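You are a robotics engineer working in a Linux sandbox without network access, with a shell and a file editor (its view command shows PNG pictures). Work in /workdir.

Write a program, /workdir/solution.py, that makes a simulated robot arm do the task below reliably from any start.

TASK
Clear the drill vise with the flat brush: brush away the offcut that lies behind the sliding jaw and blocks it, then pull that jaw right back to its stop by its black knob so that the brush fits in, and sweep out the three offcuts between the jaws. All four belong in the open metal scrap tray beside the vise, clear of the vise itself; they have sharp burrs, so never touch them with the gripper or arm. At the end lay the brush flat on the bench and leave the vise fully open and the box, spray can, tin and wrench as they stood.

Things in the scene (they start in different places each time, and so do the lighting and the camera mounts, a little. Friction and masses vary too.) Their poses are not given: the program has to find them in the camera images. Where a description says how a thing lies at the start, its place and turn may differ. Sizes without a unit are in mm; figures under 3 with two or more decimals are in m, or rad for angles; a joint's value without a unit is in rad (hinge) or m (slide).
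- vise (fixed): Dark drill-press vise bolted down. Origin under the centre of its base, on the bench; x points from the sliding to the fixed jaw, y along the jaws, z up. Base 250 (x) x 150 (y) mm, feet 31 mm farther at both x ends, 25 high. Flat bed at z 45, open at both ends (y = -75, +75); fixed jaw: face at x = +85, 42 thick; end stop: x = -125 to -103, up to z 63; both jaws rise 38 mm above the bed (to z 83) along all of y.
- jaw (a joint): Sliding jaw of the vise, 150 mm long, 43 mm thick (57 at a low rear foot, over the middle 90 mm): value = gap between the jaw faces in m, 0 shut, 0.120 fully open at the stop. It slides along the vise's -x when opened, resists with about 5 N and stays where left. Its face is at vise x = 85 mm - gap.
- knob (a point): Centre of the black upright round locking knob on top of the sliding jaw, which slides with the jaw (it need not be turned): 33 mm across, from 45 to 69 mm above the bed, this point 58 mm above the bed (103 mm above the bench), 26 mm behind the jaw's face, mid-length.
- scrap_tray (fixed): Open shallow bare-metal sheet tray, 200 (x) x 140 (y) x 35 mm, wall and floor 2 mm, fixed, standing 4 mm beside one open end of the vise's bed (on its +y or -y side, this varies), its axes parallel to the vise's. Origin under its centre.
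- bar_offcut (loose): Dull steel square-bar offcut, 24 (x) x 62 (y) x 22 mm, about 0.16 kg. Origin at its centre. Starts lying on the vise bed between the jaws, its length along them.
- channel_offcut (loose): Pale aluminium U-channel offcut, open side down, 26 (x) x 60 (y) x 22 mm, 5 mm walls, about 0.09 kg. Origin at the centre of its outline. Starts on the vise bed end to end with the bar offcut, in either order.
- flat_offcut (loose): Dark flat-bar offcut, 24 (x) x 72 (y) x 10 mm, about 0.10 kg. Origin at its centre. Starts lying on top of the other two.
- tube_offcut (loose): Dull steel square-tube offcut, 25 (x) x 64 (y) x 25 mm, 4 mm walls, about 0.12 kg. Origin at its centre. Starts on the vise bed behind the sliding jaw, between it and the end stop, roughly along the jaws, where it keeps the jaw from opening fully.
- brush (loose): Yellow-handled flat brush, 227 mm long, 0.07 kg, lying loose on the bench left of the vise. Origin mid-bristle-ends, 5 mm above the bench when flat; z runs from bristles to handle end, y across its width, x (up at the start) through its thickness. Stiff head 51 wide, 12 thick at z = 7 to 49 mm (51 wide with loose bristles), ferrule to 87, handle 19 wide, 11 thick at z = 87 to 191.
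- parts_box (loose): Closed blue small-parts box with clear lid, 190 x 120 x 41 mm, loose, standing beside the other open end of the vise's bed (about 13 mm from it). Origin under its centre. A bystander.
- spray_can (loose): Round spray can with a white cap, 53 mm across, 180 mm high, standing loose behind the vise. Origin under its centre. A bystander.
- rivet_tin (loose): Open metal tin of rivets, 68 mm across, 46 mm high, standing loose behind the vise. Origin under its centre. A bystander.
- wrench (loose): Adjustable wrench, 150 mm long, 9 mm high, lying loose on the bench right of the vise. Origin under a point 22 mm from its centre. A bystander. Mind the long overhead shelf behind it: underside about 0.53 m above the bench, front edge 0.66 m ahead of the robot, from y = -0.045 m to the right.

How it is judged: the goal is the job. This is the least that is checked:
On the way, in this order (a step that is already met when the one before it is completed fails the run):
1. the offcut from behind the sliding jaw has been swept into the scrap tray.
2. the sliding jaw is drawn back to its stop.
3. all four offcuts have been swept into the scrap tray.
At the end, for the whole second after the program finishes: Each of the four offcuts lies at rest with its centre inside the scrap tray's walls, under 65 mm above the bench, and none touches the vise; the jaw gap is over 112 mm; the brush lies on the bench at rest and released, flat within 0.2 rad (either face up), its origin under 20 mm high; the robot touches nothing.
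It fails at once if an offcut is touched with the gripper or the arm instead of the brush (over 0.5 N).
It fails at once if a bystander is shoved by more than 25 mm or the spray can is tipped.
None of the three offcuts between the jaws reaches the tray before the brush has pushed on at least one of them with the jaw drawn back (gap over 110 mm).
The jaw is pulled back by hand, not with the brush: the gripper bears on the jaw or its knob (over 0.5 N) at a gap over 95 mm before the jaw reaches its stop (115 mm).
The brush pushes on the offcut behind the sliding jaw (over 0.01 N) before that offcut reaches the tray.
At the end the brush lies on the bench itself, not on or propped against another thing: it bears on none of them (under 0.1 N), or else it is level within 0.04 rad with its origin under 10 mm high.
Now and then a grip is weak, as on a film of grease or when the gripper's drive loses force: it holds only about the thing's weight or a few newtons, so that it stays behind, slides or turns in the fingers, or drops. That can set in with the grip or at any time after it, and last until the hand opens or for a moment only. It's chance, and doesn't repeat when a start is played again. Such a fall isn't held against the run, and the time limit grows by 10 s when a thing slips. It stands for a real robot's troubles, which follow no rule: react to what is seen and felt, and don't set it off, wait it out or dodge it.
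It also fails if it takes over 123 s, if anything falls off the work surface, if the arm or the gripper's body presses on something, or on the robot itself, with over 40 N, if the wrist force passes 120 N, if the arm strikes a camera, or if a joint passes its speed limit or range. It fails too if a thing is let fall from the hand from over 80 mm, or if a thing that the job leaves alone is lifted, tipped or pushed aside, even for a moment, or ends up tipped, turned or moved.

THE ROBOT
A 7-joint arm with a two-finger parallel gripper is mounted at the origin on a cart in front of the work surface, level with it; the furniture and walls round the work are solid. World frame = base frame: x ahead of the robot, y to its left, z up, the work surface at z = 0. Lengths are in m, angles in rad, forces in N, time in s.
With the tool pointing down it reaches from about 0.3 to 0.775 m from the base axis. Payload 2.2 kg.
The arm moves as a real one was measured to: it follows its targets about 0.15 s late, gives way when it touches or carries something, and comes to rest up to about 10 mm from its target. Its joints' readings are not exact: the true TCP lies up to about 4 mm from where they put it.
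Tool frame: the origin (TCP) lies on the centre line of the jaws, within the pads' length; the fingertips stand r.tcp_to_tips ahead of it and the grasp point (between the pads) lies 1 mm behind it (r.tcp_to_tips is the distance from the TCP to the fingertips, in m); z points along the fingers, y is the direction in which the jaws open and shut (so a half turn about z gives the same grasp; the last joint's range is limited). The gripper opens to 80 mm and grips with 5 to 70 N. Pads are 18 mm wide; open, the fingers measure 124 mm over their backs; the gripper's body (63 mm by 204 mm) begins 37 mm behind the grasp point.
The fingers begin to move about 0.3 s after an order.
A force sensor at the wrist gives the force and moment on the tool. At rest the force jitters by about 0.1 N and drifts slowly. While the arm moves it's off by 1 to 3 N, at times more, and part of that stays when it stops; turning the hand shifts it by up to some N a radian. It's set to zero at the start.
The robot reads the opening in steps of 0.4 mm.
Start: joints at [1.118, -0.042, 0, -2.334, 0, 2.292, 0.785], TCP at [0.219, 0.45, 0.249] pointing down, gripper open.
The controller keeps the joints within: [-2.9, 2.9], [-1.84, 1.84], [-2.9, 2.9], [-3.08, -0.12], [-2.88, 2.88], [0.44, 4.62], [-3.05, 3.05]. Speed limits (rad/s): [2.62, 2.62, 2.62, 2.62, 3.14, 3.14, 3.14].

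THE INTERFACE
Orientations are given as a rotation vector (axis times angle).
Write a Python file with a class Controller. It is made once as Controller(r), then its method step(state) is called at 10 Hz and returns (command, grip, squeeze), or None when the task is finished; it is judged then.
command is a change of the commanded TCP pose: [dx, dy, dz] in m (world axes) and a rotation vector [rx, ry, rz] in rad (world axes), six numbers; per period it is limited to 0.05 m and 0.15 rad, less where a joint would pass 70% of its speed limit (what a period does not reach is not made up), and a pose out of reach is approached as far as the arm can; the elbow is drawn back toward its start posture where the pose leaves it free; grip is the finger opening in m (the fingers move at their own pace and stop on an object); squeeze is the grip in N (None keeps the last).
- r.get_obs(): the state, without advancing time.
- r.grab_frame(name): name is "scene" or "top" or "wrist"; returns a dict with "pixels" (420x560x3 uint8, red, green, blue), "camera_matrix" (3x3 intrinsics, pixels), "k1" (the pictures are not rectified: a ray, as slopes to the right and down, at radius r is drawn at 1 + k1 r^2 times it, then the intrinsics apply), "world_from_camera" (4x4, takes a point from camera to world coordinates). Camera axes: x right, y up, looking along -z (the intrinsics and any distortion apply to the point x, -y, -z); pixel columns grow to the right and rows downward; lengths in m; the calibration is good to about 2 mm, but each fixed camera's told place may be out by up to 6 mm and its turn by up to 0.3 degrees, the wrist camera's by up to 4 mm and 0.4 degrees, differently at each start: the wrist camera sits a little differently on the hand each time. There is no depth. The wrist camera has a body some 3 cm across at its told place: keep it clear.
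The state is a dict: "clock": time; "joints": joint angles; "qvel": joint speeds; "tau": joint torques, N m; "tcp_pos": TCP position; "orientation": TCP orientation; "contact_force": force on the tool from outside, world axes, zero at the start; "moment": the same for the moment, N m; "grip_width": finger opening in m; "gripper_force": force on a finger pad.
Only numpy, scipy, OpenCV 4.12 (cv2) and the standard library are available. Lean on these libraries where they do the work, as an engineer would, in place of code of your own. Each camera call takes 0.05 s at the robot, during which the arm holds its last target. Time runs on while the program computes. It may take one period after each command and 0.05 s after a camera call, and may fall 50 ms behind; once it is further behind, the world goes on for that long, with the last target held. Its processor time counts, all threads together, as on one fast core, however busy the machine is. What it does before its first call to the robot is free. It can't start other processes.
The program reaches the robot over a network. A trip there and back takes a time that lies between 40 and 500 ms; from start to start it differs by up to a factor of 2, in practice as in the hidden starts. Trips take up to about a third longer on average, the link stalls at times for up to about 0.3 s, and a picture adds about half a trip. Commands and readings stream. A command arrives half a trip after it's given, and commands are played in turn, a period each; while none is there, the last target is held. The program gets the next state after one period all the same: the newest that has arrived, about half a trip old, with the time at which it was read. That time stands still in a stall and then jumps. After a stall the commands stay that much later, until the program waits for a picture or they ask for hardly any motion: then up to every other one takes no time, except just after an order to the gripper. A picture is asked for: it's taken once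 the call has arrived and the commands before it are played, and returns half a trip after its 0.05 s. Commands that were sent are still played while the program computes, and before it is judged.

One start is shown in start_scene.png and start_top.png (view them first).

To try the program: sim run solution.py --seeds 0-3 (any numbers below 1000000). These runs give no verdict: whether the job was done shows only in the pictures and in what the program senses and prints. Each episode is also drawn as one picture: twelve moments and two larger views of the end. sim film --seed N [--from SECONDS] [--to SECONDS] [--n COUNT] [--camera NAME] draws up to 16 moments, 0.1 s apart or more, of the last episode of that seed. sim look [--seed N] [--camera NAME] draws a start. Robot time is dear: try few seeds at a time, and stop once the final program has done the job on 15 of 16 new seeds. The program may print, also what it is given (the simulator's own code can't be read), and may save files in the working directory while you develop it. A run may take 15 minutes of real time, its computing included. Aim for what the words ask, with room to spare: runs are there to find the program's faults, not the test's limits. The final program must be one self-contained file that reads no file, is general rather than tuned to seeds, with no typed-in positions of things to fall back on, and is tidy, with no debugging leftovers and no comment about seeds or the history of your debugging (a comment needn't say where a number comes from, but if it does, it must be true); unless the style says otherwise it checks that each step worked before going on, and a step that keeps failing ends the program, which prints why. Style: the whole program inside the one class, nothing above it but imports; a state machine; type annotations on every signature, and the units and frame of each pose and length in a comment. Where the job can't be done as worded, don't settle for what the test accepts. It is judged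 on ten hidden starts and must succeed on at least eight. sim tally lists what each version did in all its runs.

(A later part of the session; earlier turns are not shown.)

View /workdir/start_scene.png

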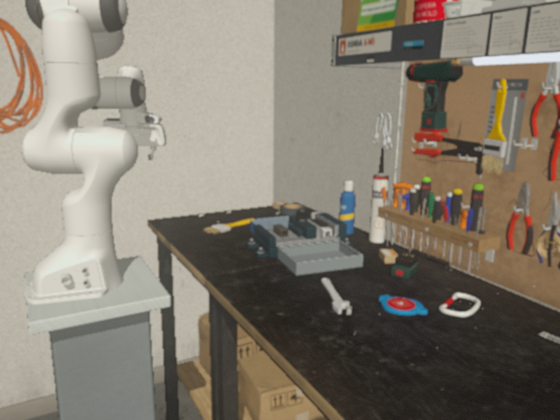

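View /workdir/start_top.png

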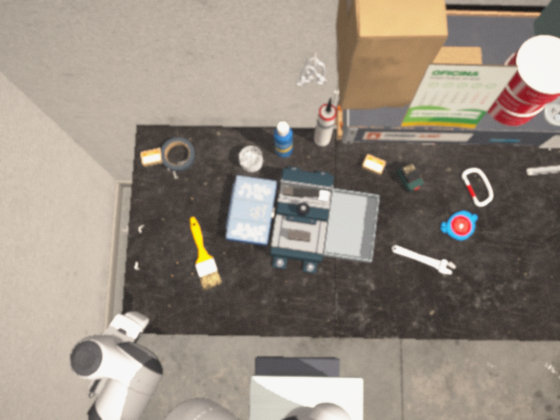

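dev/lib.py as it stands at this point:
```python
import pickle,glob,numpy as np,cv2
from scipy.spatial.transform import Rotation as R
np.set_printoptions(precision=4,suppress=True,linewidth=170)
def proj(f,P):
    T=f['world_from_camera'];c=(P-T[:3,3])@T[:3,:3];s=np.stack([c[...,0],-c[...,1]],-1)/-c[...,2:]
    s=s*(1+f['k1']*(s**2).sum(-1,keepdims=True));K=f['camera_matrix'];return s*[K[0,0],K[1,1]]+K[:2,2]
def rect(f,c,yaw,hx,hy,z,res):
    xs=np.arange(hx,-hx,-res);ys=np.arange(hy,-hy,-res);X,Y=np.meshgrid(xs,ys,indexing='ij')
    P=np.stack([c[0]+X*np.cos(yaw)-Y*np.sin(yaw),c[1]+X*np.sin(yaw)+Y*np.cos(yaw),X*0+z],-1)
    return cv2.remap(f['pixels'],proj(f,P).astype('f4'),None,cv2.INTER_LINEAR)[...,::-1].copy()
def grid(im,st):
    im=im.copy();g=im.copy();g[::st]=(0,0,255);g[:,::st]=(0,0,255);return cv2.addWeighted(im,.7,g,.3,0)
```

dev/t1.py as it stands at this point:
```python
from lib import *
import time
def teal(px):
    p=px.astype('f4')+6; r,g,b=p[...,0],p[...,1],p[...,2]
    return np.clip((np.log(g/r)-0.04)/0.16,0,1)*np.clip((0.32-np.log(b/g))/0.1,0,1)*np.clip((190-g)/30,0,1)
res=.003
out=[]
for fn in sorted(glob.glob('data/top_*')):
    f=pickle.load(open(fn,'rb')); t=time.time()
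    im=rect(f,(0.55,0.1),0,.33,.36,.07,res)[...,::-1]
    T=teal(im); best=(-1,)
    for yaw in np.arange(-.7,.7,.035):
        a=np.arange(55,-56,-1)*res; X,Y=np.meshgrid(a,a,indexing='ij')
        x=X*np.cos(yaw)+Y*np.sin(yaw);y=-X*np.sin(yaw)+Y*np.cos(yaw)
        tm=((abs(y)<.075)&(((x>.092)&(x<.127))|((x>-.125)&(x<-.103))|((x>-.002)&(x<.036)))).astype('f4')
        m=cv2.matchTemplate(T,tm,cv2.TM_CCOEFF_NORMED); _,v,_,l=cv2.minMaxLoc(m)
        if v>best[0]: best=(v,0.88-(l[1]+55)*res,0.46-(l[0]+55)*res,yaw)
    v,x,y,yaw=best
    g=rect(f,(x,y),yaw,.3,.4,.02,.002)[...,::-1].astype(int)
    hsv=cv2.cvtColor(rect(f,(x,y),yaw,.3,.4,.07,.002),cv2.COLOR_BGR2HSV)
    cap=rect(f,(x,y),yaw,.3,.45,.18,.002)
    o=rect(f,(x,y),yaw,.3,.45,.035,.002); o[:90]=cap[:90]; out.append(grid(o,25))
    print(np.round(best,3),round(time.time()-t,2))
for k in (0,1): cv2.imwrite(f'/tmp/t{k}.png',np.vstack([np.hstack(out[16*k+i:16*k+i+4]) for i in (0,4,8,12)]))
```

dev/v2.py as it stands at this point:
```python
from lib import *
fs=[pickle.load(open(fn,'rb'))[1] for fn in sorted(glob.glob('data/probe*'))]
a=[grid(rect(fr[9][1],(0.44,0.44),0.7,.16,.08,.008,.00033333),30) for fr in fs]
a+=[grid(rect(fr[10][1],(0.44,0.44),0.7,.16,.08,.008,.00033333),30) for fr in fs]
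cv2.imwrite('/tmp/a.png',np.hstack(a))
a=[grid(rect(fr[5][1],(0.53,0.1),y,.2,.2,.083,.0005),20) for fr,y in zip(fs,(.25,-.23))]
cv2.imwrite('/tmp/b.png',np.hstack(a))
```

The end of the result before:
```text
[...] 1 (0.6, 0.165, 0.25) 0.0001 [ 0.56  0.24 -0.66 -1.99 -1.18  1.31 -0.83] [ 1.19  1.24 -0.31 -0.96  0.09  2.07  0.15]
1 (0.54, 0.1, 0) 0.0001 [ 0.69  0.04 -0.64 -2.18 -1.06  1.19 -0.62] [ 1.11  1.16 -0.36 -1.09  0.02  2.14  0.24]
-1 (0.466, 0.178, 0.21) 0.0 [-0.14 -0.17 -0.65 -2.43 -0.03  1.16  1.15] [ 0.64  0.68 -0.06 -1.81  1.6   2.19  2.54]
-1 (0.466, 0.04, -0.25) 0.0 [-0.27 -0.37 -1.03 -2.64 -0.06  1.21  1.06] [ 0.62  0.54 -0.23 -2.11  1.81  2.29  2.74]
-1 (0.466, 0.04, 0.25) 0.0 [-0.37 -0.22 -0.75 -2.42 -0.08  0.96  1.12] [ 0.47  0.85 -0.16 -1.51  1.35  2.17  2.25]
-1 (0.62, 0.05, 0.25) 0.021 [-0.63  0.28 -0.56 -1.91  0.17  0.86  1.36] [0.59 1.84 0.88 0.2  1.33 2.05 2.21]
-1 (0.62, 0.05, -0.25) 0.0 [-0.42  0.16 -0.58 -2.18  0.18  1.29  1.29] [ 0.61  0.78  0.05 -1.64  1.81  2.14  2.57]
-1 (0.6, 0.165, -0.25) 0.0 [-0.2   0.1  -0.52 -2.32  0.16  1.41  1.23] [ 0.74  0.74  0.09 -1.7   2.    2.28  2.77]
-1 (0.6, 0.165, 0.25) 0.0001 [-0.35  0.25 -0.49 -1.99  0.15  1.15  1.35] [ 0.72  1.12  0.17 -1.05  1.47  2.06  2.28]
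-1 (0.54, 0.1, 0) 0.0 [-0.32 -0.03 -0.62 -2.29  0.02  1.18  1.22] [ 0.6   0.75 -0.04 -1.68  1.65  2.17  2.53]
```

```bash
cd /workdir; cat > solution.py <<'E'
from __future__ import annotations

from collections import deque
from typing import Any, Callable, Generator

import cv2
import numpy as np
from scipy.optimize import least_squares
from scipy.spatial.transform import Rotation


class Controller:
    DT = 0.1
    LAG = 0.45
    BED_Z, JAW_Z, STOP_Z, KNOB_Z = 0.045, 0.083, 0.063, 0.103
    HALF_BED = 0.075
    FACE_X, STOP_X, FULL_GAP = 0.085, -0.103, 0.120
    OUTLINE = np.array([[0.087, 0.0265], [0.091, 0.0262], [0.105, 0.0155], [0.130, 0.0075],
                        [0.150, 0.0100], [0.168, 0.0120], [0.198, 0.0125], [0.226, 0.0062],
                        [0.231, 0.0020]])
    HOLD_AT = 0.150
    BRUSH_Z = 0.006
    TRAVEL_Z = 0.31

    def __init__(self, r: Any) -> None:
        self.r = r
        self.obs = r.get_obs()
        self.cmd_pos = np.array(self.obs["tcp_pos"], float)
        self.cmd_rot = Rotation.from_rotvec(self.obs["orientation"])
        self.goal = np.r_[self.cmd_pos, self.cmd_rot.as_euler("ZYX")[0], 0.0]
        self.bias = np.zeros(6)
        self.adapt = True
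        self.history: deque = deque(maxlen=12)
        self.opening, self.squeeze = 0.08, 70.0
        self.camera_shift = np.zeros(3)
        self.job = "tube"
        self.state = "survey"
        self.routine = self._survey()

    def step(self, state: dict) -> tuple | None:
        self.obs = state
        while True:
            try:
                next(self.routine)
                return self._servo(), self.opening, self.squeeze
            except StopIteration as end:
                self.state = end.value
                if self.state == "end":
                    return None
                self.routine = getattr(self, "_" + self.state)()

    # ------------------------------------------------------------------ states
    def _survey(self) -> Generator:
        top = self._grab("top")
        self.vise, self.gap = self._find_vise(top), 0.04
        self.side = self._tray_side(top)
        self.brush = self._find_brush(top)
        yield from self._move(self._view_pose(), fast=True)
        yield from self._wait(0.5)
        self._fit_vise(self._grab("wrist"))
        self.survey_rot = Rotation.from_rotvec(self.obs["orientation"])
        reach = {s: max(np.linalg.norm(self._at(0.05, y + s * 0.21, 0)[:2]) for y in (-0.13, 0.13)) for s in (1, -1)}
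        self.lean = 1 if reach[1] < max(0.73, reach[-1]) else -1
        print("vise", self.vise, self.gap, self.side, self.lean, reach)
        return "pick"

    def _pick(self) -> Generator:
        self.opening = 0.05
        x, y, yaw = self.brush
        yaw = self._wrist_yaw(self.brush)
        hover = np.array([x + 0.01 * np.cos(yaw), y + 0.01 * np.sin(yaw), 0.13, yaw, 0.0])
        if np.linalg.norm(hover[:2] - self.goal[:2]) > 0.05:
            yield from self._move(hover, fast=True, arc=0.04)
        yield from self._wait(0.5)
        self.brush, ok = self._fit_brush(self._grab("wrist"), self.brush)
        print("brush", self.brush, ok)
        self.rest = np.r_[self.brush[:2], 0.022, self._wrist_yaw(self.brush), 0.0]
        yield from self._move(self.rest)
        yield from self._settle(0.002, 1.0)
        floor = yield from self._touch(0.024, 0.02)
        print("floor", floor)
        self.rest[2] = floor + 0.001
        yield from self._move(self.rest)
        self.opening = 0.0
        yield from self._wait(1.2)
        frame = self._grab("wrist")
        self.held, ok = self._fit_held(frame, first=True)
        print("held", self.held, ok, self.obs["grip_width"], self.obs["gripper_force"], self.camera_shift)
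        self.adapt = True
        return "carry"

    def _carry(self) -> Generator:
        yield from self._move(self.rest + [0, 0, 0.08, 0, 0], fast=True)
        self.tip = self.HOLD_AT
        spot = self._tip_pose(self.FACE_X - self.gap - 0.030, -self.side * 0.05, self.JAW_Z + 0.08)
        yield from self._move(spot, fast=True, arc=0.03, late_tilt=True)
        yield from self._move(spot - [0, 0, 0.068, 0, 0])
        yield from self._settle(0.003, 1.0)
        z = yield from self._touch(0.032, 0.02)
        self.tip = z - self.JAW_Z
        yield from self._move(np.r_[spot[:2], z + 0.015, spot[3:]])
        self.adapt = True
        print("tip", self.tip, self._fit_held(self._grab("wrist")))
        return "sweep"

    def _sweep(self) -> Generator:
        s = self.side
        if self.job == "tube":
            lane = entry = (self.STOP_X + self.FACE_X - self.gap - 0.057) / 2
        else:
            entry, lane = 0.046, 0.051
        yield from self._move(self._tip_pose(entry, -s * 0.098, 0.098))
        yield from self._move(self._tip_pose(entry, -s * 0.098, 0.053))
        yield from self._settle(0.002, 1.2)
        yield from self._follow([self._tip_pose(entry, -s * 0.07, 0.053), self._tip_pose(lane, -s * 0.04, 0.049),
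                                 self._tip_pose(lane, s * 0.13, 0.049)], 0.06)
        yield from self._wait(0.4)
        yield from self._move(self._tip_pose(lane, s * 0.12, 0.14))
        print("after", self._fit_held(self._grab("wrist")))
        return "inspect"

    def _inspect(self) -> Generator:
        x = -0.06 if self.job == "tube" else 0.03
        pose = self._at(x - self.lean * 0.07, self.side * 0.06, 0.29, self.lean * np.pi / 2)
        yield from self._move(pose, fast=True)
        yield from self._wait(0.5)
        self._grab("wrist")
        return "lay_down"

    def _lay_down(self) -> Generator:
        yield from self._move(self.rest + [0, 0, 0.08, 0, 0], fast=True, arc=0.05)
        yield from self._move(self.rest + [0, 0, 0.012, 0, 0])
        yield from self._settle(0.003, 0.8)
        yield from self._touch(0.016, 0.03)
        self.opening = 0.05
        yield from self._wait(0.8)
        self.adapt = True
        yield from self._move(self.rest + [0, 0, 0.1, 0, 0], fast=True)
        self._grab("top")
        return "open_jaw" if self.job == "tube" else "finish"

    def _open_jaw(self) -> Generator:
        self.opening = 0.06
        yield from self._move(self._view_pose(), fast=True, arc=0.03)
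        yield from self._wait(0.5)
        self._grab("wrist")
        x = self.FACE_X - self.gap - 0.026
        yield from self._move(self._at(x, 0, 0.135, np.pi / 2), fast=True)
        yield from self._settle(0.003, 0.8)
        yield from self._move(self._at(x, 0, self.KNOB_Z + 0.002, np.pi / 2))
        yield from self._settle(0.002, 0.8)
        self.opening, self.squeeze, self.adapt = 0.0, 40.0, False
        yield from self._wait(1.0)
        print("knob", self.obs["grip_width"])
        yield from self._follow([self._at(self.FACE_X - self.FULL_GAP - 0.026 - 0.014, 0, self.KNOB_Z + 0.002, np.pi / 2)], 0.05)
        yield from self._wait(0.6)
        print("pull", self.obs["contact_force"], self.obs["tcp_pos"] - self.goal[:3])
        yield from self._move(np.r_[self.obs["tcp_pos"], self.goal[3:]])
        self.opening, self.squeeze = 0.06, 70.0
        yield from self._wait(0.8)
        self.adapt = True
        yield from self._move(self.goal + [0, 0, 0.05, 0, 0], fast=True)
        yield from self._move(self._view_pose(), fast=True)
        yield from self._wait(0.5)
        self.gap = self.FULL_GAP
        self._fit_vise(self._grab("wrist"))
        print("vise", self.vise, self.gap)
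        self.job = "three"
        return "pick"

    def _finish(self) -> Generator:
        yield from self._move(self._view_pose(), fast=True, arc=0.03)
        yield from self._wait(0.5)
        self._grab("wrist")
        return "end"

    # ------------------------------------------------------------------ poses
    @staticmethod
    def _rotation(pose: np.ndarray) -> Rotation:
        return Rotation.from_euler("ZYX", [pose[3], pose[4], np.pi])

    @staticmethod
    def _place(flat: np.ndarray, points: np.ndarray) -> np.ndarray:
        c, s = np.cos(flat[2]), np.sin(flat[2])
        return points @ np.array([[c, s, 0], [-s, c, 0], [0, 0, 1]]) + [flat[0], flat[1], 0]

    def _at(self, x: float, y: float, z: float, yaw: float = 0.0, tilt: float = 0.0) -> np.ndarray:
        return np.r_[self._place(self.vise, np.array([x, y, z])), self.vise[2] + yaw, tilt]

    def _tip_pose(self, x: float, y: float, z: float) -> np.ndarray:
        return self._at(x, y, z + self.tip, self.lean * np.pi / 2, np.pi / 2)

    def _view_pose(self) -> np.ndarray:
        return self._at(0.0, self.side * 0.02 - 0.01, 0.27, np.pi / 2)

    def _wrist_yaw(self, brush: np.ndarray) -> float:
        middle = np.arctan2(brush[1], brush[0]) + np.pi / 4
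        return middle + float(np.clip((brush[2] - middle + np.pi) % (2 * np.pi) - np.pi, -2.93, 2.93))

    # ------------------------------------------------------------------ motion
    def _servo(self) -> np.ndarray:
        pos, rot = self.obs["tcp_pos"], Rotation.from_rotvec(self.obs["orientation"])
        now = self.obs["clock"]
        if self.adapt and len(self.history) > 3:
            _, _, sent_pos, sent_rot = min(self.history, key=lambda h: np.linalg.norm(h[1] - pos) + 0.01 * abs(now - h[0] - self.LAG))
            if np.abs(self.obs["qvel"]).max() < 0.5:
                sag = np.r_[sent_pos - pos, (sent_rot * rot.inv()).as_rotvec()]
                limit = np.repeat([0.015, 0.06], 3)
                self.bias = np.clip(self.bias + 0.3 * (sag - self.bias), -limit, limit)
            else:
                self.bias *= 0.8
        new_pos = self.goal[:3] + self.bias[:3]
        new_rot = Rotation.from_rotvec(self.bias[3:]) * self._rotation(self.goal)
        move, turn = new_pos - self.cmd_pos, (new_rot * self.cmd_rot.inv()).as_rotvec()
        move *= min(1.0, 0.05 / (np.linalg.norm(move) + 1e-9))
        turn *= min(1.0, 0.15 / (np.linalg.norm(turn) + 1e-9))
        self.cmd_pos, self.cmd_rot = self.cmd_pos + move, Rotation.from_rotvec(turn) * self.cmd_rot
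        self.history.append((now, self.goal[:3].copy(), self.cmd_pos, self.cmd_rot))
        return np.r_[move, turn]

    def _wait(self, seconds: float) -> Generator:
        for _ in range(round(seconds / self.DT)):
            yield

    def _move(self, pose: np.ndarray, fast: bool = False, arc: float = 0.0, late_tilt: bool = False) -> Generator:
        start, change = self.goal.copy(), pose - self.goal
        speed = 0.40 if fast else 0.18
        seconds = max(np.linalg.norm(change[:3]) / speed, np.linalg.norm(change[3:]) / 1.35) + 0.4
        n = int(np.ceil(seconds / self.DT))
        rates = np.minimum(np.minimum(np.arange(1, n + 1), np.arange(n, 0, -1)), 5)
        for u in np.cumsum(rates) / rates.sum():
            self.goal = start + u * change
            self.goal[2] += 4 * arc * u * (1 - u)
            yield

    def _follow(self, poses: list, speed: float) -> Generator:
        path = np.array([self.goal, *poses])
        along = np.r_[0, np.cumsum(np.linalg.norm(np.diff(path[:, :3], axis=0), axis=1))]
        for d in np.linspace(0, along[-1], int(along[-1] / speed / self.DT) + 2)[1:]:
            self.goal = np.array([np.interp(d, along, column) for column in path.T])
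            yield

    def _settle(self, tolerance: float, seconds: float) -> Generator:
        yield from self._wait(0.4)
        for _ in range(round(seconds / self.DT)):
            twist = (self._rotation(self.goal) * Rotation.from_rotvec(self.obs["orientation"]).inv()).magnitude()
            if np.linalg.norm(self.obs["tcp_pos"] - self.goal[:3]) < tolerance and twist < 8 * tolerance:
                return
            yield

    def _touch(self, depth: float, speed: float) -> Generator:
        self.adapt = False
        lowest, base = self.goal[2] - depth, self.obs["contact_force"][2]
        for _ in range(int(depth / speed / self.DT) + 8):
            self.goal[2] = max(lowest, self.goal[2] - speed * self.DT)
            yield
            if self.obs["contact_force"][2] - base > 4.0:
                z = float(self.obs["tcp_pos"][2])
                self.goal[2] = z
                return z
        print("no touch")
        return float(self.obs["tcp_pos"][2])

    # ------------------------------------------------------------------ vision
    def _grab(self, name: str) -> dict:
        frame = dict(self.r.grab_frame(name))
        self.obs = self.r.get_obs()
        if name == "wrist":
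            pose = np.array(frame["world_from_camera"], float)
            pose[:3, 3] += Rotation.from_rotvec(self.obs["orientation"]).apply(self.camera_shift)
            frame["world_from_camera"] = pose
        return frame

    @staticmethod
    def _project(frame: dict, points: np.ndarray) -> np.ndarray:
        pose, matrix = frame["world_from_camera"], frame["camera_matrix"]
        seen = (points - pose[:3, 3]) @ pose[:3, :3]
        slope = seen[..., :2] * [1, -1] / np.maximum(-seen[..., 2:], 1e-3)
        slope = slope * (1 + frame["k1"] * np.minimum((slope ** 2).sum(-1, keepdims=True), 4))
        return slope * np.diag(matrix)[:2] + matrix[:2, 2]

    def _plan_view(self, frame: dict, flat: np.ndarray, xs: np.ndarray, ys: np.ndarray, z: float) -> np.ndarray:
        grid = np.stack(np.broadcast_arrays(xs[:, None], ys[None], z), -1)
        return cv2.remap(frame["pixels"], self._project(frame, self._place(flat, grid)).astype(np.float32), None, cv2.INTER_LINEAR)

    @staticmethod
    def _teal(pixels: np.ndarray) -> np.ndarray:
        r, g, b = cv2.split(pixels.astype(np.float32) + 6)
        return (np.clip((np.log(g / r) - 0.04) / 0.16, 0, 1) * np.clip((0.32 - np.log(b / g)) / 0.1, 0, 1)
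                * np.clip((190 - g) / 30, 0, 1))

    @staticmethod
    def _yellow(pixels: np.ndarray) -> np.ndarray:
        r, g, b = cv2.split(pixels.astype(np.float32))
        return np.clip(((np.minimum(r, g) - b) / np.maximum(r, 110) - 0.3) / 0.25, 0, 1)

    def _fit_edges(self, frame: dict, image: np.ndarray, model: Callable, guess: np.ndarray, reaches: tuple) -> tuple:
        for reach in reaches:
            on, out = self._project(frame, model(guess))
            normal = (out - on) / (np.linalg.norm(out - on, axis=1, keepdims=True) + 1e-9)
            offsets = np.arange(-reach - 1, reach + 1.1, 0.5)
            lines = (on[:, None] + offsets[:, None] * normal[:, None]).astype(np.float32)
            profile = cv2.remap(image, lines, None, cv2.INTER_LINEAR, borderMode=cv2.BORDER_REPLICATE)
            drop = cv2.blur(profile[:, :-4] - profile[:, 4:], (3, 1))
            best = np.argmax(drop * (1 - 0.4 * np.abs(offsets[2:-2]) / reach), axis=1)
            visible = ((on > 2) & (on < np.array(image.shape[::-1]) - 3)).all(1)
            found = visible & (drop[np.arange(len(best)), best] > 0.25)
            if found.sum() < 12:
                return guess, 0.0
            edge = on + offsets[2:-2][best, None] * normal

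            def misfit(p: np.ndarray) -> np.ndarray:
                return ((self._project(frame, model(p)[0]) - edge) * normal).sum(1)[found]

            fit = least_squares(misfit, guess, loss="soft_l1", f_scale=max(0.5, reach / 8), x_scale="jac", max_nfev=15)
            guess = fit.x
        return guess, float((np.abs(fit.fun) < reach / 2).sum() / visible.sum())

    @staticmethod
    def _edge_points(segments: list, count: int) -> np.ndarray:
        a, b = np.array(segments, float).transpose(1, 0, 2)
        on = a[:, None] + np.linspace(0.1, 0.9, count)[:, None] * (b - a)[:, None]
        right = np.cross(b - a, [0, 0, 1])
        out = on + 0.001 * (right / np.linalg.norm(right, axis=1, keepdims=True))[:, None]
        return np.stack([on, out]).reshape(2, -1, 3)

    def _find_vise(self, top: dict) -> np.ndarray:
        cell = 0.003
        xs, ys = np.arange(0.2, 0.9, cell), np.arange(-0.3, 0.5, cell)
        teal = self._teal(self._plan_view(top, np.zeros(3), xs, ys, 0.07))
        u, v = np.meshgrid(*[np.arange(-55, 56) * cell] * 2, indexing="ij")
        best, pose = 0.0, None
        for yaw in np.arange(-0.7, 0.7, 0.035):
            x, y = u * np.cos(yaw) + v * np.sin(yaw), v * np.cos(yaw) - u * np.sin(yaw)
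            bars = (np.abs(x - 0.110) < 0.018) | (np.abs(x + 0.114) < 0.011) | (np.abs(x - 0.017) < 0.019)
            shape = (bars & (np.abs(y) < self.HALF_BED)).astype(np.float32)
            _, score, _, (col, row) = cv2.minMaxLoc(cv2.matchTemplate(teal, shape, cv2.TM_CCOEFF) / shape.sum())
            if score > best:
                best, pose = score, np.array([xs[row + 55], ys[col + 55], yaw])
        return pose if best > 0.25 else None

    def _tray_side(self, top: dict) -> int:
        xs, ys = np.arange(-0.08, 0.08, 0.004), np.arange(0.1, 0.19, 0.004)
        left, right = (self._plan_view(top, self.vise, xs, s * ys, 0.04).mean((0, 1)) for s in (1, -1))
        return 1 if left[2] / left[0] < right[2] / right[0] else -1

    def _fit_vise(self, frame: dict) -> float:
        h = self.HALF_BED

        def box(x0: float, x1: float, z: float) -> list:
            corners = [(x0, -h, z), (x1, -h, z), (x1, h, z), (x0, h, z)]
            return list(zip(corners, corners[1:] + corners[:1]))

        fixed = self._edge_points(box(0.092, 0.127, self.JAW_Z) + [((-0.103, -h, self.BED_Z), (-0.103, h, self.BED_Z))]
                                  + [box(-0.125, -0.103, self.STOP_Z - 0.001)[i] for i in (0, 2)], 12)
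        sliding = self._edge_points([box(0.042, 0.076, self.JAW_Z)[i] for i in (0, 1, 2)], 12)

        def model(p: np.ndarray) -> np.ndarray:
            return self._place(p, np.concatenate([fixed, sliding - [p[3], 0, 0]], axis=1))

        p, score = self._fit_edges(frame, self._teal(frame["pixels"]), model, np.r_[self.vise, self.gap], (22, 10, 4))
        self.vise, self.gap = p[:3], p[3]
        print("fit", score)
        return score

    def _handle_edges(self) -> np.ndarray:
        half = [(self.HOLD_AT - s, w, 0.0) for s, w in self.OUTLINE]
        ring = half + [(x, -y, z) for x, y, z in half[::-1]]
        sides = self._edge_points(list(zip(ring, ring[1:])), 5)
        ferrule = self._edge_points([(ring[-1], ring[0])], 12) + [0, 0, 0.005]
        return np.concatenate([sides, ferrule], axis=1)

    def _find_brush(self, top: dict) -> np.ndarray:
        cell = 0.002
        xs, ys = np.arange(0.2, 0.8, cell), np.arange(-0.3, 0.65, cell)
        count, labels = cv2.connectedComponents((self._yellow(self._plan_view(top, np.zeros(3), xs, ys, 0.01)) > 0.4).astype(np.uint8))
        best, pose = 0.04, None
        for label in range(1, count):
            rows, cols = np.nonzero(labels == label)
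            if len(rows) < 200:
                continue
            points = np.c_[xs[rows], ys[cols]]
            centre = points.mean(0)
            axes = np.linalg.svd(points - centre, full_matrices=False)[2]
            along, across = axes @ (points - centre).T
            misfit = abs(np.ptp(along) - 0.144)
            if misfit < best:
                head = np.sign(np.mean(along * across ** 2))
                point = centre + axes[0] * ((along.min() + along.max()) / 2 + head * (0.159 - self.HOLD_AT))
                best, pose = misfit, np.r_[point, np.arctan2(head * axes[0, 1], head * axes[0, 0])]
        return pose

    def _fit_brush(self, frame: dict, guess: np.ndarray) -> tuple:
        edges = self._handle_edges() + [0, 0, self.BRUSH_Z]
        return self._fit_edges(frame, self._yellow(frame["pixels"]), lambda p: self._place(p, edges), guess, (30, 12, 4))

    def _fit_held(self, frame: dict, first: bool = False) -> tuple:
        rot, pos = Rotation.from_rotvec(self.obs["orientation"]), self.obs["tcp_pos"]
        edges = self._handle_edges()
        edges = edges[:, edges[0, :, 0] > 0.018] * [1, -1, -1]
        image = self._yellow(frame["pixels"])
        matrix = rot.as_matrix()
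        if first:
            p, score = self._fit_edges(frame, image, lambda p: (edges + p + [0, 0, 0.003]) @ matrix.T + pos, np.zeros(3), (30, 12, 5))
            return p, score

        def model(p: np.ndarray) -> np.ndarray:
            turn = Rotation.from_euler("y", -p[1]).as_matrix()
            return ((edges + [p[0], 0, 0]) @ turn.T + [0, p[2], 0.003] + self.held) @ matrix.T + pos

        return self._fit_edges(frame, image, model, np.zeros(3), (30, 12, 5))
E
cat > dev/wrap.txt <<'E'

import pickle as _pk, time as _t
np.set_printoptions(precision=4,suppress=True,linewidth=170)
_Base=Controller
class Controller(_Base):
    def __init__(s,r):
        s._log=[];s._fr=[];s._last=None;s._fn='/workdir/dev/data/run_%d.pk'%_t.time_ns();print(s._fn);super().__init__(r)
    def _grab(s,n):
        f=super()._grab(n); s._fr.append(dict(name=n,f=f,obs=s.obs,state=s.state,job=s.job,v={k:np.copy(getattr(s,k)) for k in ('vise','gap','side','lean','brush','held','camera_shift') if getattr(s,k,None) is not None})); return f
    def step(s,st):
        try: o=super().step(st)
        except Exception:
            _pk.dump((s._log,s._fr),open(s._fn,'wb')); raise
        s._log.append(dict(st,goal=s.goal.copy(),bias=s.bias.copy(),state=s.state,job=s.job,opening=s.opening))
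        if s.state!=s._last:
            print('[%.1f] %s'%(st['clock'],s.state)); s._last=s.state
            t=_t.process_time()
        if o is None or st['clock']>121 and len(s._log)%20==0: _pk.dump((s._log,s._fr),open(s._fn,'wb'))
        return o
E
cat > dev/go.sh <<'E'
cd /workdir; cat solution.py dev/wrap.txt > dev/logged.py; sim run dev/logged.py --seeds $1 | tee -a dev/all.log
E
cat > dev/t2.py <<'E'
from lib import *
import sys,time; sys.path.insert(0,'..')
from solution import Controller
c=Controller.__new__(Controller); c.camera_shift=np.zeros(3)
for fn in sorted(glob.glob('data/top_*')):
    f=pickle.load(open(fn,'rb'));t=time.time(); c.vise=c._find_vise(f); b=c._find_brush(f); print(c.vise,c._tray_side(f),b,np.degrees(b[2])%360,c._wrist_yaw(b),round(time.time()-t,2))
for fn in sorted(glob.glob('data/probe*')):
    fr=pickle.load(open(fn,'rb'))[1]; c.vise=c._find_vise(fr[0][1]);c.gap=.04;b=c._find_brush(fr[0][1]);print(c.vise,b)
    t=time.time();c._fit_vise(fr[5][1]);print(c.vise,c.gap,time.time()-t)
    for i in (9,10): print(c._fit_brush(fr[i][1],b))
E
cd dev; python3 t2.py
```

```text
[ 0.533  0.117 -0.105] -1 [0.5051 0.399  3.0667] 175.70963847240114 3.066711718832299 0.12
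[0.476 0.141 0.035] -1 [ 0.5264  0.4397 -2.9945] 188.42788708440963 3.2886870321990465 0.12
Traceback (most recent call last):
  File "/workdir/dev/t2.py", line 6, in <module>
    f=pickle.load(open(fn,'rb'));t=time.time(); c.vise=c._find_vise(f); b=c._find_brush(f); print(c.vise,c._tray_side(f),b,np.degrees(b[2])%360,c._wrist_yaw(b),round(time.time()-t,2))
                                                                                                         ~~~~~~~~~~~~^^^
  File "/workdir/dev/../solution.py", line 344, in _tray_side
    left, right = (self._plan_view(top, self.vise, xs, s * ys, 0.04).mean((0, 1)) for s in (1, -1))
    ^^^^^^^^^^^
  File "/workdir/dev/../solution.py", line 344, in <genexpr>
    left, right = (self._plan_view(top, self.vise, xs, s * ys, 0.04).mean((0, 1)) for s in (1, -1))
                   ~~~~~~~~~~~~~~~^^^^^^^^^^^^^^^^^^^^^^^^^^^^^^^^^^
  File "/workdir/dev/../solution.py", line 284, in _plan_view
    return cv2.remap(frame["pixels"], self._project(frame, self._place(flat, grid)).astype(np.float32), None, cv2.INTER_LINEAR)
                                                           ~~~~~~~~~~~^^^^^^^^^^^^
  File "/workdir/dev/../solution.py", line 184, in _place
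    c, s = np.cos(flat[2]), np.sin(flat[2])
                  ~~~~^^^
TypeError: 'NoneType' object is not subscriptable
```

```bash
cd /workdir/dev; sed -i 's/return pose if best > 0.25 else None/print(round(best,2),end=" "); return pose/' ../solution.py; cat >> t2.py <<'E'
for fn in sorted(glob.glob('data/top_*')):
    f=pickle.load(open(fn,'rb'));v=c._find_vise(f)
    g=lambda x0,x1,y0,y1,z,v=v:np.median(c._plan_view(f,v,np.arange(x0,x1,.002),np.arange(y0,y1,.002),z).reshape(-1,3),0)
    s=[g(.1,.12,-.06,.06,.08),g(-.09,-.02,-.06,.06,.045),g(.3,.8,-.3,.5,0,np.zeros(3))]
    print([ (a.astype(int).tolist(),np.log((a[1]+6)/(a[0]+6)).round(2).item(),np.log((a[2]+6)/(a[1]+6)).round(2).item()) for a in s])
E
python3 t2.py
```

```text
0.34 [ 0.533  0.117 -0.105] -1 [0.5051 0.399  3.0667] 175.70963847240114 3.066711718832299 0.55
0.52 [0.476 0.141 0.035] -1 [ 0.5264  0.4397 -2.9945] 188.42788708440963 3.2886870321990465 0.11
0.25 [ 0.59   0.069 -0.21 ] -1 [ 0.5178  0.4389 -2.9285] 192.20983425949282 3.354694462540746 0.13
0.58 [0.536 0.048 0.175] -1 [0.5029 0.3298 3.1283] 179.23580135617763 3.128254871115817 0.1
0.54 [ 0.557  0.114 -0.175] 1 [ 0.5166  0.4339 -2.4673] 218.63384711004676 3.815880488372205 0.1
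0.61 [ 0.497  0.144 -0.105] -1 [ 0.4621  0.4294 -2.8468] 196.88813062813674 3.4363461375576776 0.11
0.44 [0.566 0.09  0.   ] 1 [ 0.5658  0.4297 -2.639 ] 208.7964066786845 3.644184762876123 0.12
0.58 [0.62  0.072 0.105] 1 [0.3956 0.2397 0.9356] 53.60346065820978 0.9355568789490074 0.13
0.62 [ 0.611  0.075 -0.07 ] 1 [0.478  0.3115 1.4142] 81.02658514693559 1.4141806924615594 0.1
0.52 [ 0.596  0.144 -0.07 ] -1 [ 0.452   0.437  -2.7181] 204.26220445398252 3.565048005103821 0.1
0.59 [0.503 0.072 0.07 ] -1 [ 0.5013  0.4411 -2.7986] 199.6525106840936 3.4845936713105905 0.09
0.65 [0.59  0.162 0.   ] 1 [0.365 0.326 0.836] 47.901076608398576 0.8360315020665938 0.1
0.61 [ 0.53   0.069 -0.245] 1 [ 0.4949  0.4817 -2.6037] 210.81964434974913 3.6794969217865816 0.11
0.32 [0.512 0.099 0.07 ] -1 [0.5609 0.4331 3.1282] 179.2350550379608 3.128241845405666 0.09
0.45 [0.566 0.045 0.105] -1 [ 0.4808  0.3607 -2.3293] 226.53989680965262 3.9538670864566363 0.09
0.56 [0.548 0.063 0.175] 1 [0.5665 0.381  2.9315] 167.96517454163512 2.93154532443849 0.1
0.34 [0.464 0.177 0.21 ] 1 [0.5449 0.4668 3.0299] 173.5993137622768 3.029879604354435 0.09
0.65 [ 0.581  0.141 -0.07 ] -1 [ 0.5207  0.4437 -2.3368] 226.11210515924807 3.946400713644536 0.66
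0.61 [ 0.533  0.093 -0.14 ] 1 [ 0.4921  0.487  -2.7027] 205.14636580280762 3.5804795317596936 0.11
0.36 [ 0.494  0.15  -0.175] -1 [ 0.4064  0.4685 -2.2533] 230.89353557125122 4.02985241728898 0.12
0.49 [0.605 0.081 0.07 ] -1 [0.3439 0.3346 0.9791] 56.09875741195683 0.9791080231162197 0.11
0.54 [0.515 0.096 0.035] 1 [ 0.506   0.4569 -2.3845] 223.38022390925957 3.8987203910587382 0.09
0.34 [ 0.494  0.045 -0.14 ] -1 [ 0.4593  0.4138 -2.2118] 233.27084597127134 4.071344311111234 0.09
0.63 [ 0.572  0.084 -0.14 ] 1 [ 0.5631  0.4735 -2.8074] 199.14575271503867 3.475749076239862 0.1
0.48 [0.599 0.168 0.105] -1 [0.5344 0.4339 3.086 ] 176.81198767067463 3.085951341848891 0.09
0.3 [ 0.563  0.153 -0.175] -1 [ 0.5751  0.4416 -3.0799] 183.53319566876868 3.2032585511270097 0.09
0.62 [0.515 0.141 0.245] -1 [ 0.5223  0.4659 -3.1076] 181.9481535476522 3.175594347330732 0.1
0.5 [0.494 0.072 0.21 ] 1 [ 0.4636  0.4372 -2.3865] 223.26386588872163 3.8966895604892486 0.1
0.65 [ 0.518  0.102 -0.035] 1 [0.4937 0.3751 3.0076] 172.32378477968555 3.0076174239036035 0.09
0.39 [0.611 0.051 0.21 ] 1 [0.3885 0.3226 0.8321] 47.674350960534895 0.8320743930126553 0.1
0.55 [ 0.494  0.087 -0.21 ] 1 [ 0.3853  0.4163 -1.6519] 265.35203875167906 4.539395307776302 0.09
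0.39 [ 0.548  0.084 -0.175] 1 [ 0.4905  0.4075 -2.2815] 229.27964486752444 4.001684710741619 0.1
0.6 [0.56  0.129 0.21 ] [ 0.4551  0.4811 -2.4307]
fit 0.7333333333333333
[0.5661 0.1192 0.229 ] 0.0432391448173209 0.02470850944519043
(array([ 0.4647,  0.4724, -2.4191]), 0.9484536082474226)
(array([ 0.4642,  0.4728, -2.4176]), 0.75)
0.52 [ 0.518  0.075 -0.245] [ 0.521   0.4558 -2.3974]
fit 0.725
[ 0.5216  0.073  -0.2323] 0.04790730851307438 0.020891666412353516
(array([ 0.5231,  0.4582, -2.3853]), 0.9484536082474226)
(array([ 0.5222,  0.4594, -2.3716]), 0.8867924528301887)
0.34 [([91, 105, 110], 0.13, 0.04), ([188, 184, 179], -0.02, -0.03), ([66, 61, 57], -0.07, -0.06)]
0.52 [([81, 99, 104], 0.19, 0.05), ([215, 209, 202], -0.03, -0.03), ([68, 61, 56], -0.1, -0.08)]
0.25 [([93, 106, 107], 0.12, 0.01), ([206, 197, 183], -0.04, -0.07), ([75, 68, 62], -0.09, -0.08)]
0.58 [([91, 112, 119], 0.2, 0.06), ([234, 232, 229], -0.01, -0.01), ([77, 71, 65], -0.08, -0.08)]
0.54 [([84, 101, 106], 0.17, 0.05), ([205, 201, 195], -0.02, -0.03), ([67, 62, 57], -0.07, -0.08)]
0.61 [([66, 86, 93], 0.25, 0.07), ([144, 141, 137], -0.02, -0.03), ([71, 66, 61], -0.07, -0.07)]
0.44 [([100, 118, 122], 0.16, 0.03), ([230, 227, 221], -0.01, -0.03), ([69, 63, 57], -0.08, -0.09)]
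0.58 [([75, 93, 98], 0.2, 0.05), ([198, 193, 186], -0.03, -0.03), ([64, 58, 53], -0.09, -0.08)]
0.62 [([83, 105, 110], 0.22, 0.04), ([224, 223, 217], -0.0, -0.03), ([76, 71, 64], -0.06, -0.1)]
0.52 [([90, 111, 117], 0.2, 0.05), ([233, 230, 226], -0.01, -0.02), ([75, 69, 63], -0.08, -0.08)]
0.59 [([49, 60, 64], 0.18, 0.06), ([136, 130, 122], -0.04, -0.06), ([65, 60, 54], -0.07, -0.1)]
0.65 [([67, 87, 92], 0.24, 0.05), ([184, 180, 169], -0.02, -0.06), ([75, 69, 63], -0.08, -0.08)]
0.61 [([82, 102, 107], 0.2, 0.05), ([222, 217, 210], -0.02, -0.03), ([80, 72, 66], -0.1, -0.08)]
0.32 [([106, 122, 129], 0.13, 0.05), ([232, 230, 228], -0.01, -0.01), ([74, 68, 64], -0.08, -0.06)]
0.45 [([96, 114, 118], 0.16, 0.03), ([233, 229, 222], -0.02, -0.03), ([72, 65, 59], -0.09, -0.09)]
0.56 [([83, 104, 112], 0.21, 0.07), ([224, 222, 218], -0.01, -0.02), ([77, 71, 66], -0.08, -0.07)]
0.34 [([95, 110, 112], 0.14, 0.02), ([221, 216, 206], -0.02, -0.05), ([74, 67, 61], -0.09, -0.09)]
0.65 [([69, 90, 97], 0.25, 0.07), ([201, 198, 191], -0.01, -0.03), ([76, 71, 65], -0.06, -0.08)]
0.61 [([78, 98, 106], 0.21, 0.07), ([222, 218, 214], -0.02, -0.02), ([76, 69, 63], -0.09, -0.08)]
0.36 [([108, 124, 130], 0.13, 0.05), ([225, 224, 221], -0.0, -0.01), ([65, 60, 56], -0.07, -0.06)]
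0.49 [([93, 112, 118], 0.18, 0.05), ([225, 223, 219], -0.01, -0.02), ([68, 62, 57], -0.08, -0.08)]
0.54 [([72, 89, 95], 0.2, 0.06), ([193, 191, 187], -0.01, -0.02), ([76, 71, 67], -0.06, -0.05)]
0.34 [([93, 109, 113], 0.15, 0.03), ([222, 218, 211], -0.02, -0.03), ([84, 78, 71], -0.07, -0.09)]
0.63 [([61, 80, 84], 0.25, 0.05), ([163, 157, 150], -0.04, -0.04), ([67, 61, 55], -0.09, -0.09)]
0.48 [([91, 109, 113], 0.17, 0.03), ([222, 218, 209], -0.02, -0.04), ([71, 65, 59], -0.08, -0.09)]
0.3 [([97, 112, 112], 0.14, 0.0), ([229, 223, 210], -0.03, -0.06), ([83, 76, 68], -0.08, -0.1)]
0.62 [([82, 103, 108], 0.21, 0.04), ([226, 222, 215], -0.02, -0.03), ([77, 70, 63], -0.09, -0.1)]
0.5 [([88, 106, 112], 0.18, 0.05), ([216, 216, 212], 0.0, -0.02), ([75, 70, 65], -0.06, -0.07)]
0.65 [([67, 87, 94], 0.24, 0.07), ([201, 198, 194], -0.01, -0.02), ([71, 66, 61], -0.07, -0.07)]
0.39 [([94, 108, 111], 0.13, 0.03), ([214, 206, 197], -0.04, -0.04), ([64, 58, 53], -0.09, -0.08)]
0.55 [([92, 112, 119], 0.19, 0.06), ([221, 220, 218], -0.0, -0.01), ([68, 63, 58], -0.07, -0.08)]
0.39 [([100, 114, 116], 0.12, 0.02), ([208, 200, 189], -0.04, -0.05), ([64, 57, 52], -0.11, -0.08)]
```

```bash
cd /workdir; sed -i 's/print(round(best,2),end=" "); return pose/return pose if best > 0.2 else None/; s|(np.log(g / r) - 0.04) / 0.16|(np.log(g / r) - 0.015) / 0.1|' solution.py; (cd dev; python3 t2.py | sed -n 33,42p); bash dev/go.sh 0
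```

```text
[0.56  0.129 0.21 ] [ 0.4551  0.4811 -2.4307]
fit 0.9416666666666667
[0.5658 0.1193 0.2291] 0.04311177076896048 0.02593207359313965
(array([ 0.4647,  0.4724, -2.4191]), 0.9484536082474226)
(array([ 0.4642,  0.4728, -2.4176]), 0.75)
[ 0.518  0.075 -0.245] [ 0.521   0.4558 -2.3974]
fit 0.7083333333333334
[ 0.5216  0.0732 -0.232 ] 0.04758134345196259 0.01885056495666504
(array([ 0.5231,  0.4582, -2.3853]), 0.9484536082474226)
(array([ 0.5222,  0.4594, -2.3716]), 0.8867924528301887)
seed 0: ran (100.42 s, 0.16 s of it while the program computed)
  peaks (forces smoothed over 0.04 s; joint_speed as a share of its limit): {'wrist_N': 10.4, 'joint_speed': 0.61}
  printed:
    /workdir/dev/data/run_1799218590693831542.pk
    [0.0] survey
    fit 0.9
    vise [ 0.5197  0.0725 -0.2347] 0.04716887339841208 1 -1 {1: np.float64(0.756555656368394), -1: np.float64(0.558681312278097)}
    [2.5] pick
    brush [ 0.5209  0.4592 -2.3871] 0.8350515463917526
    floor 0.010551740465211101
    held [ 0.0019  0.0032 -0.004 ] 0.6190476190476191 0.018522 69.68550675432198 [0. 0. 0.]
    [11.7] carry
    tip 0.14637678851715713 (array([0.0026, 0.0042, 0.0009]), 0.5476190476190477)
    [21.8] sweep
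    after (array([ 0.0053,  0.049 , -0.0024]), 0.5476190476190477)
    [30.7] inspect
    [33.4] lay_down
    [42.4] open_jaw
    knob 0.032508
    pull [ 6.9248 -1.6064  2.1289] [ 0.015  -0.0017 -0.0005]
    fit 0.9166666666666666
    vise [ 0.5198  0.0724 -0.2366] 0.12035322073756108
    [55.5] pick
    brush [ 0.5222  0.4638 -2.3945] 0.845360824742268
    floor 0.010599944468044931
    held [ 0.003   0.0038 -0.0039] 0.6666666666666666 0.0189 13.89129129858702 [0. 0. 0.]
    [64.4] carry
    tip 0.14786674915261372 (array([0.0038, 0.0954, 0.0012]), 0.6666666666666666)
    [73.7] sweep
    after (array([ 0.0038,  0.0975, -0.0038]), 0.5714285714285714)
    [82.9] inspect
    [85.6] lay_down
    [95.1] finish
    [98.6] end
seed 0 drawn, picture: /workdir/pics/film_35_0.png
1 run
```

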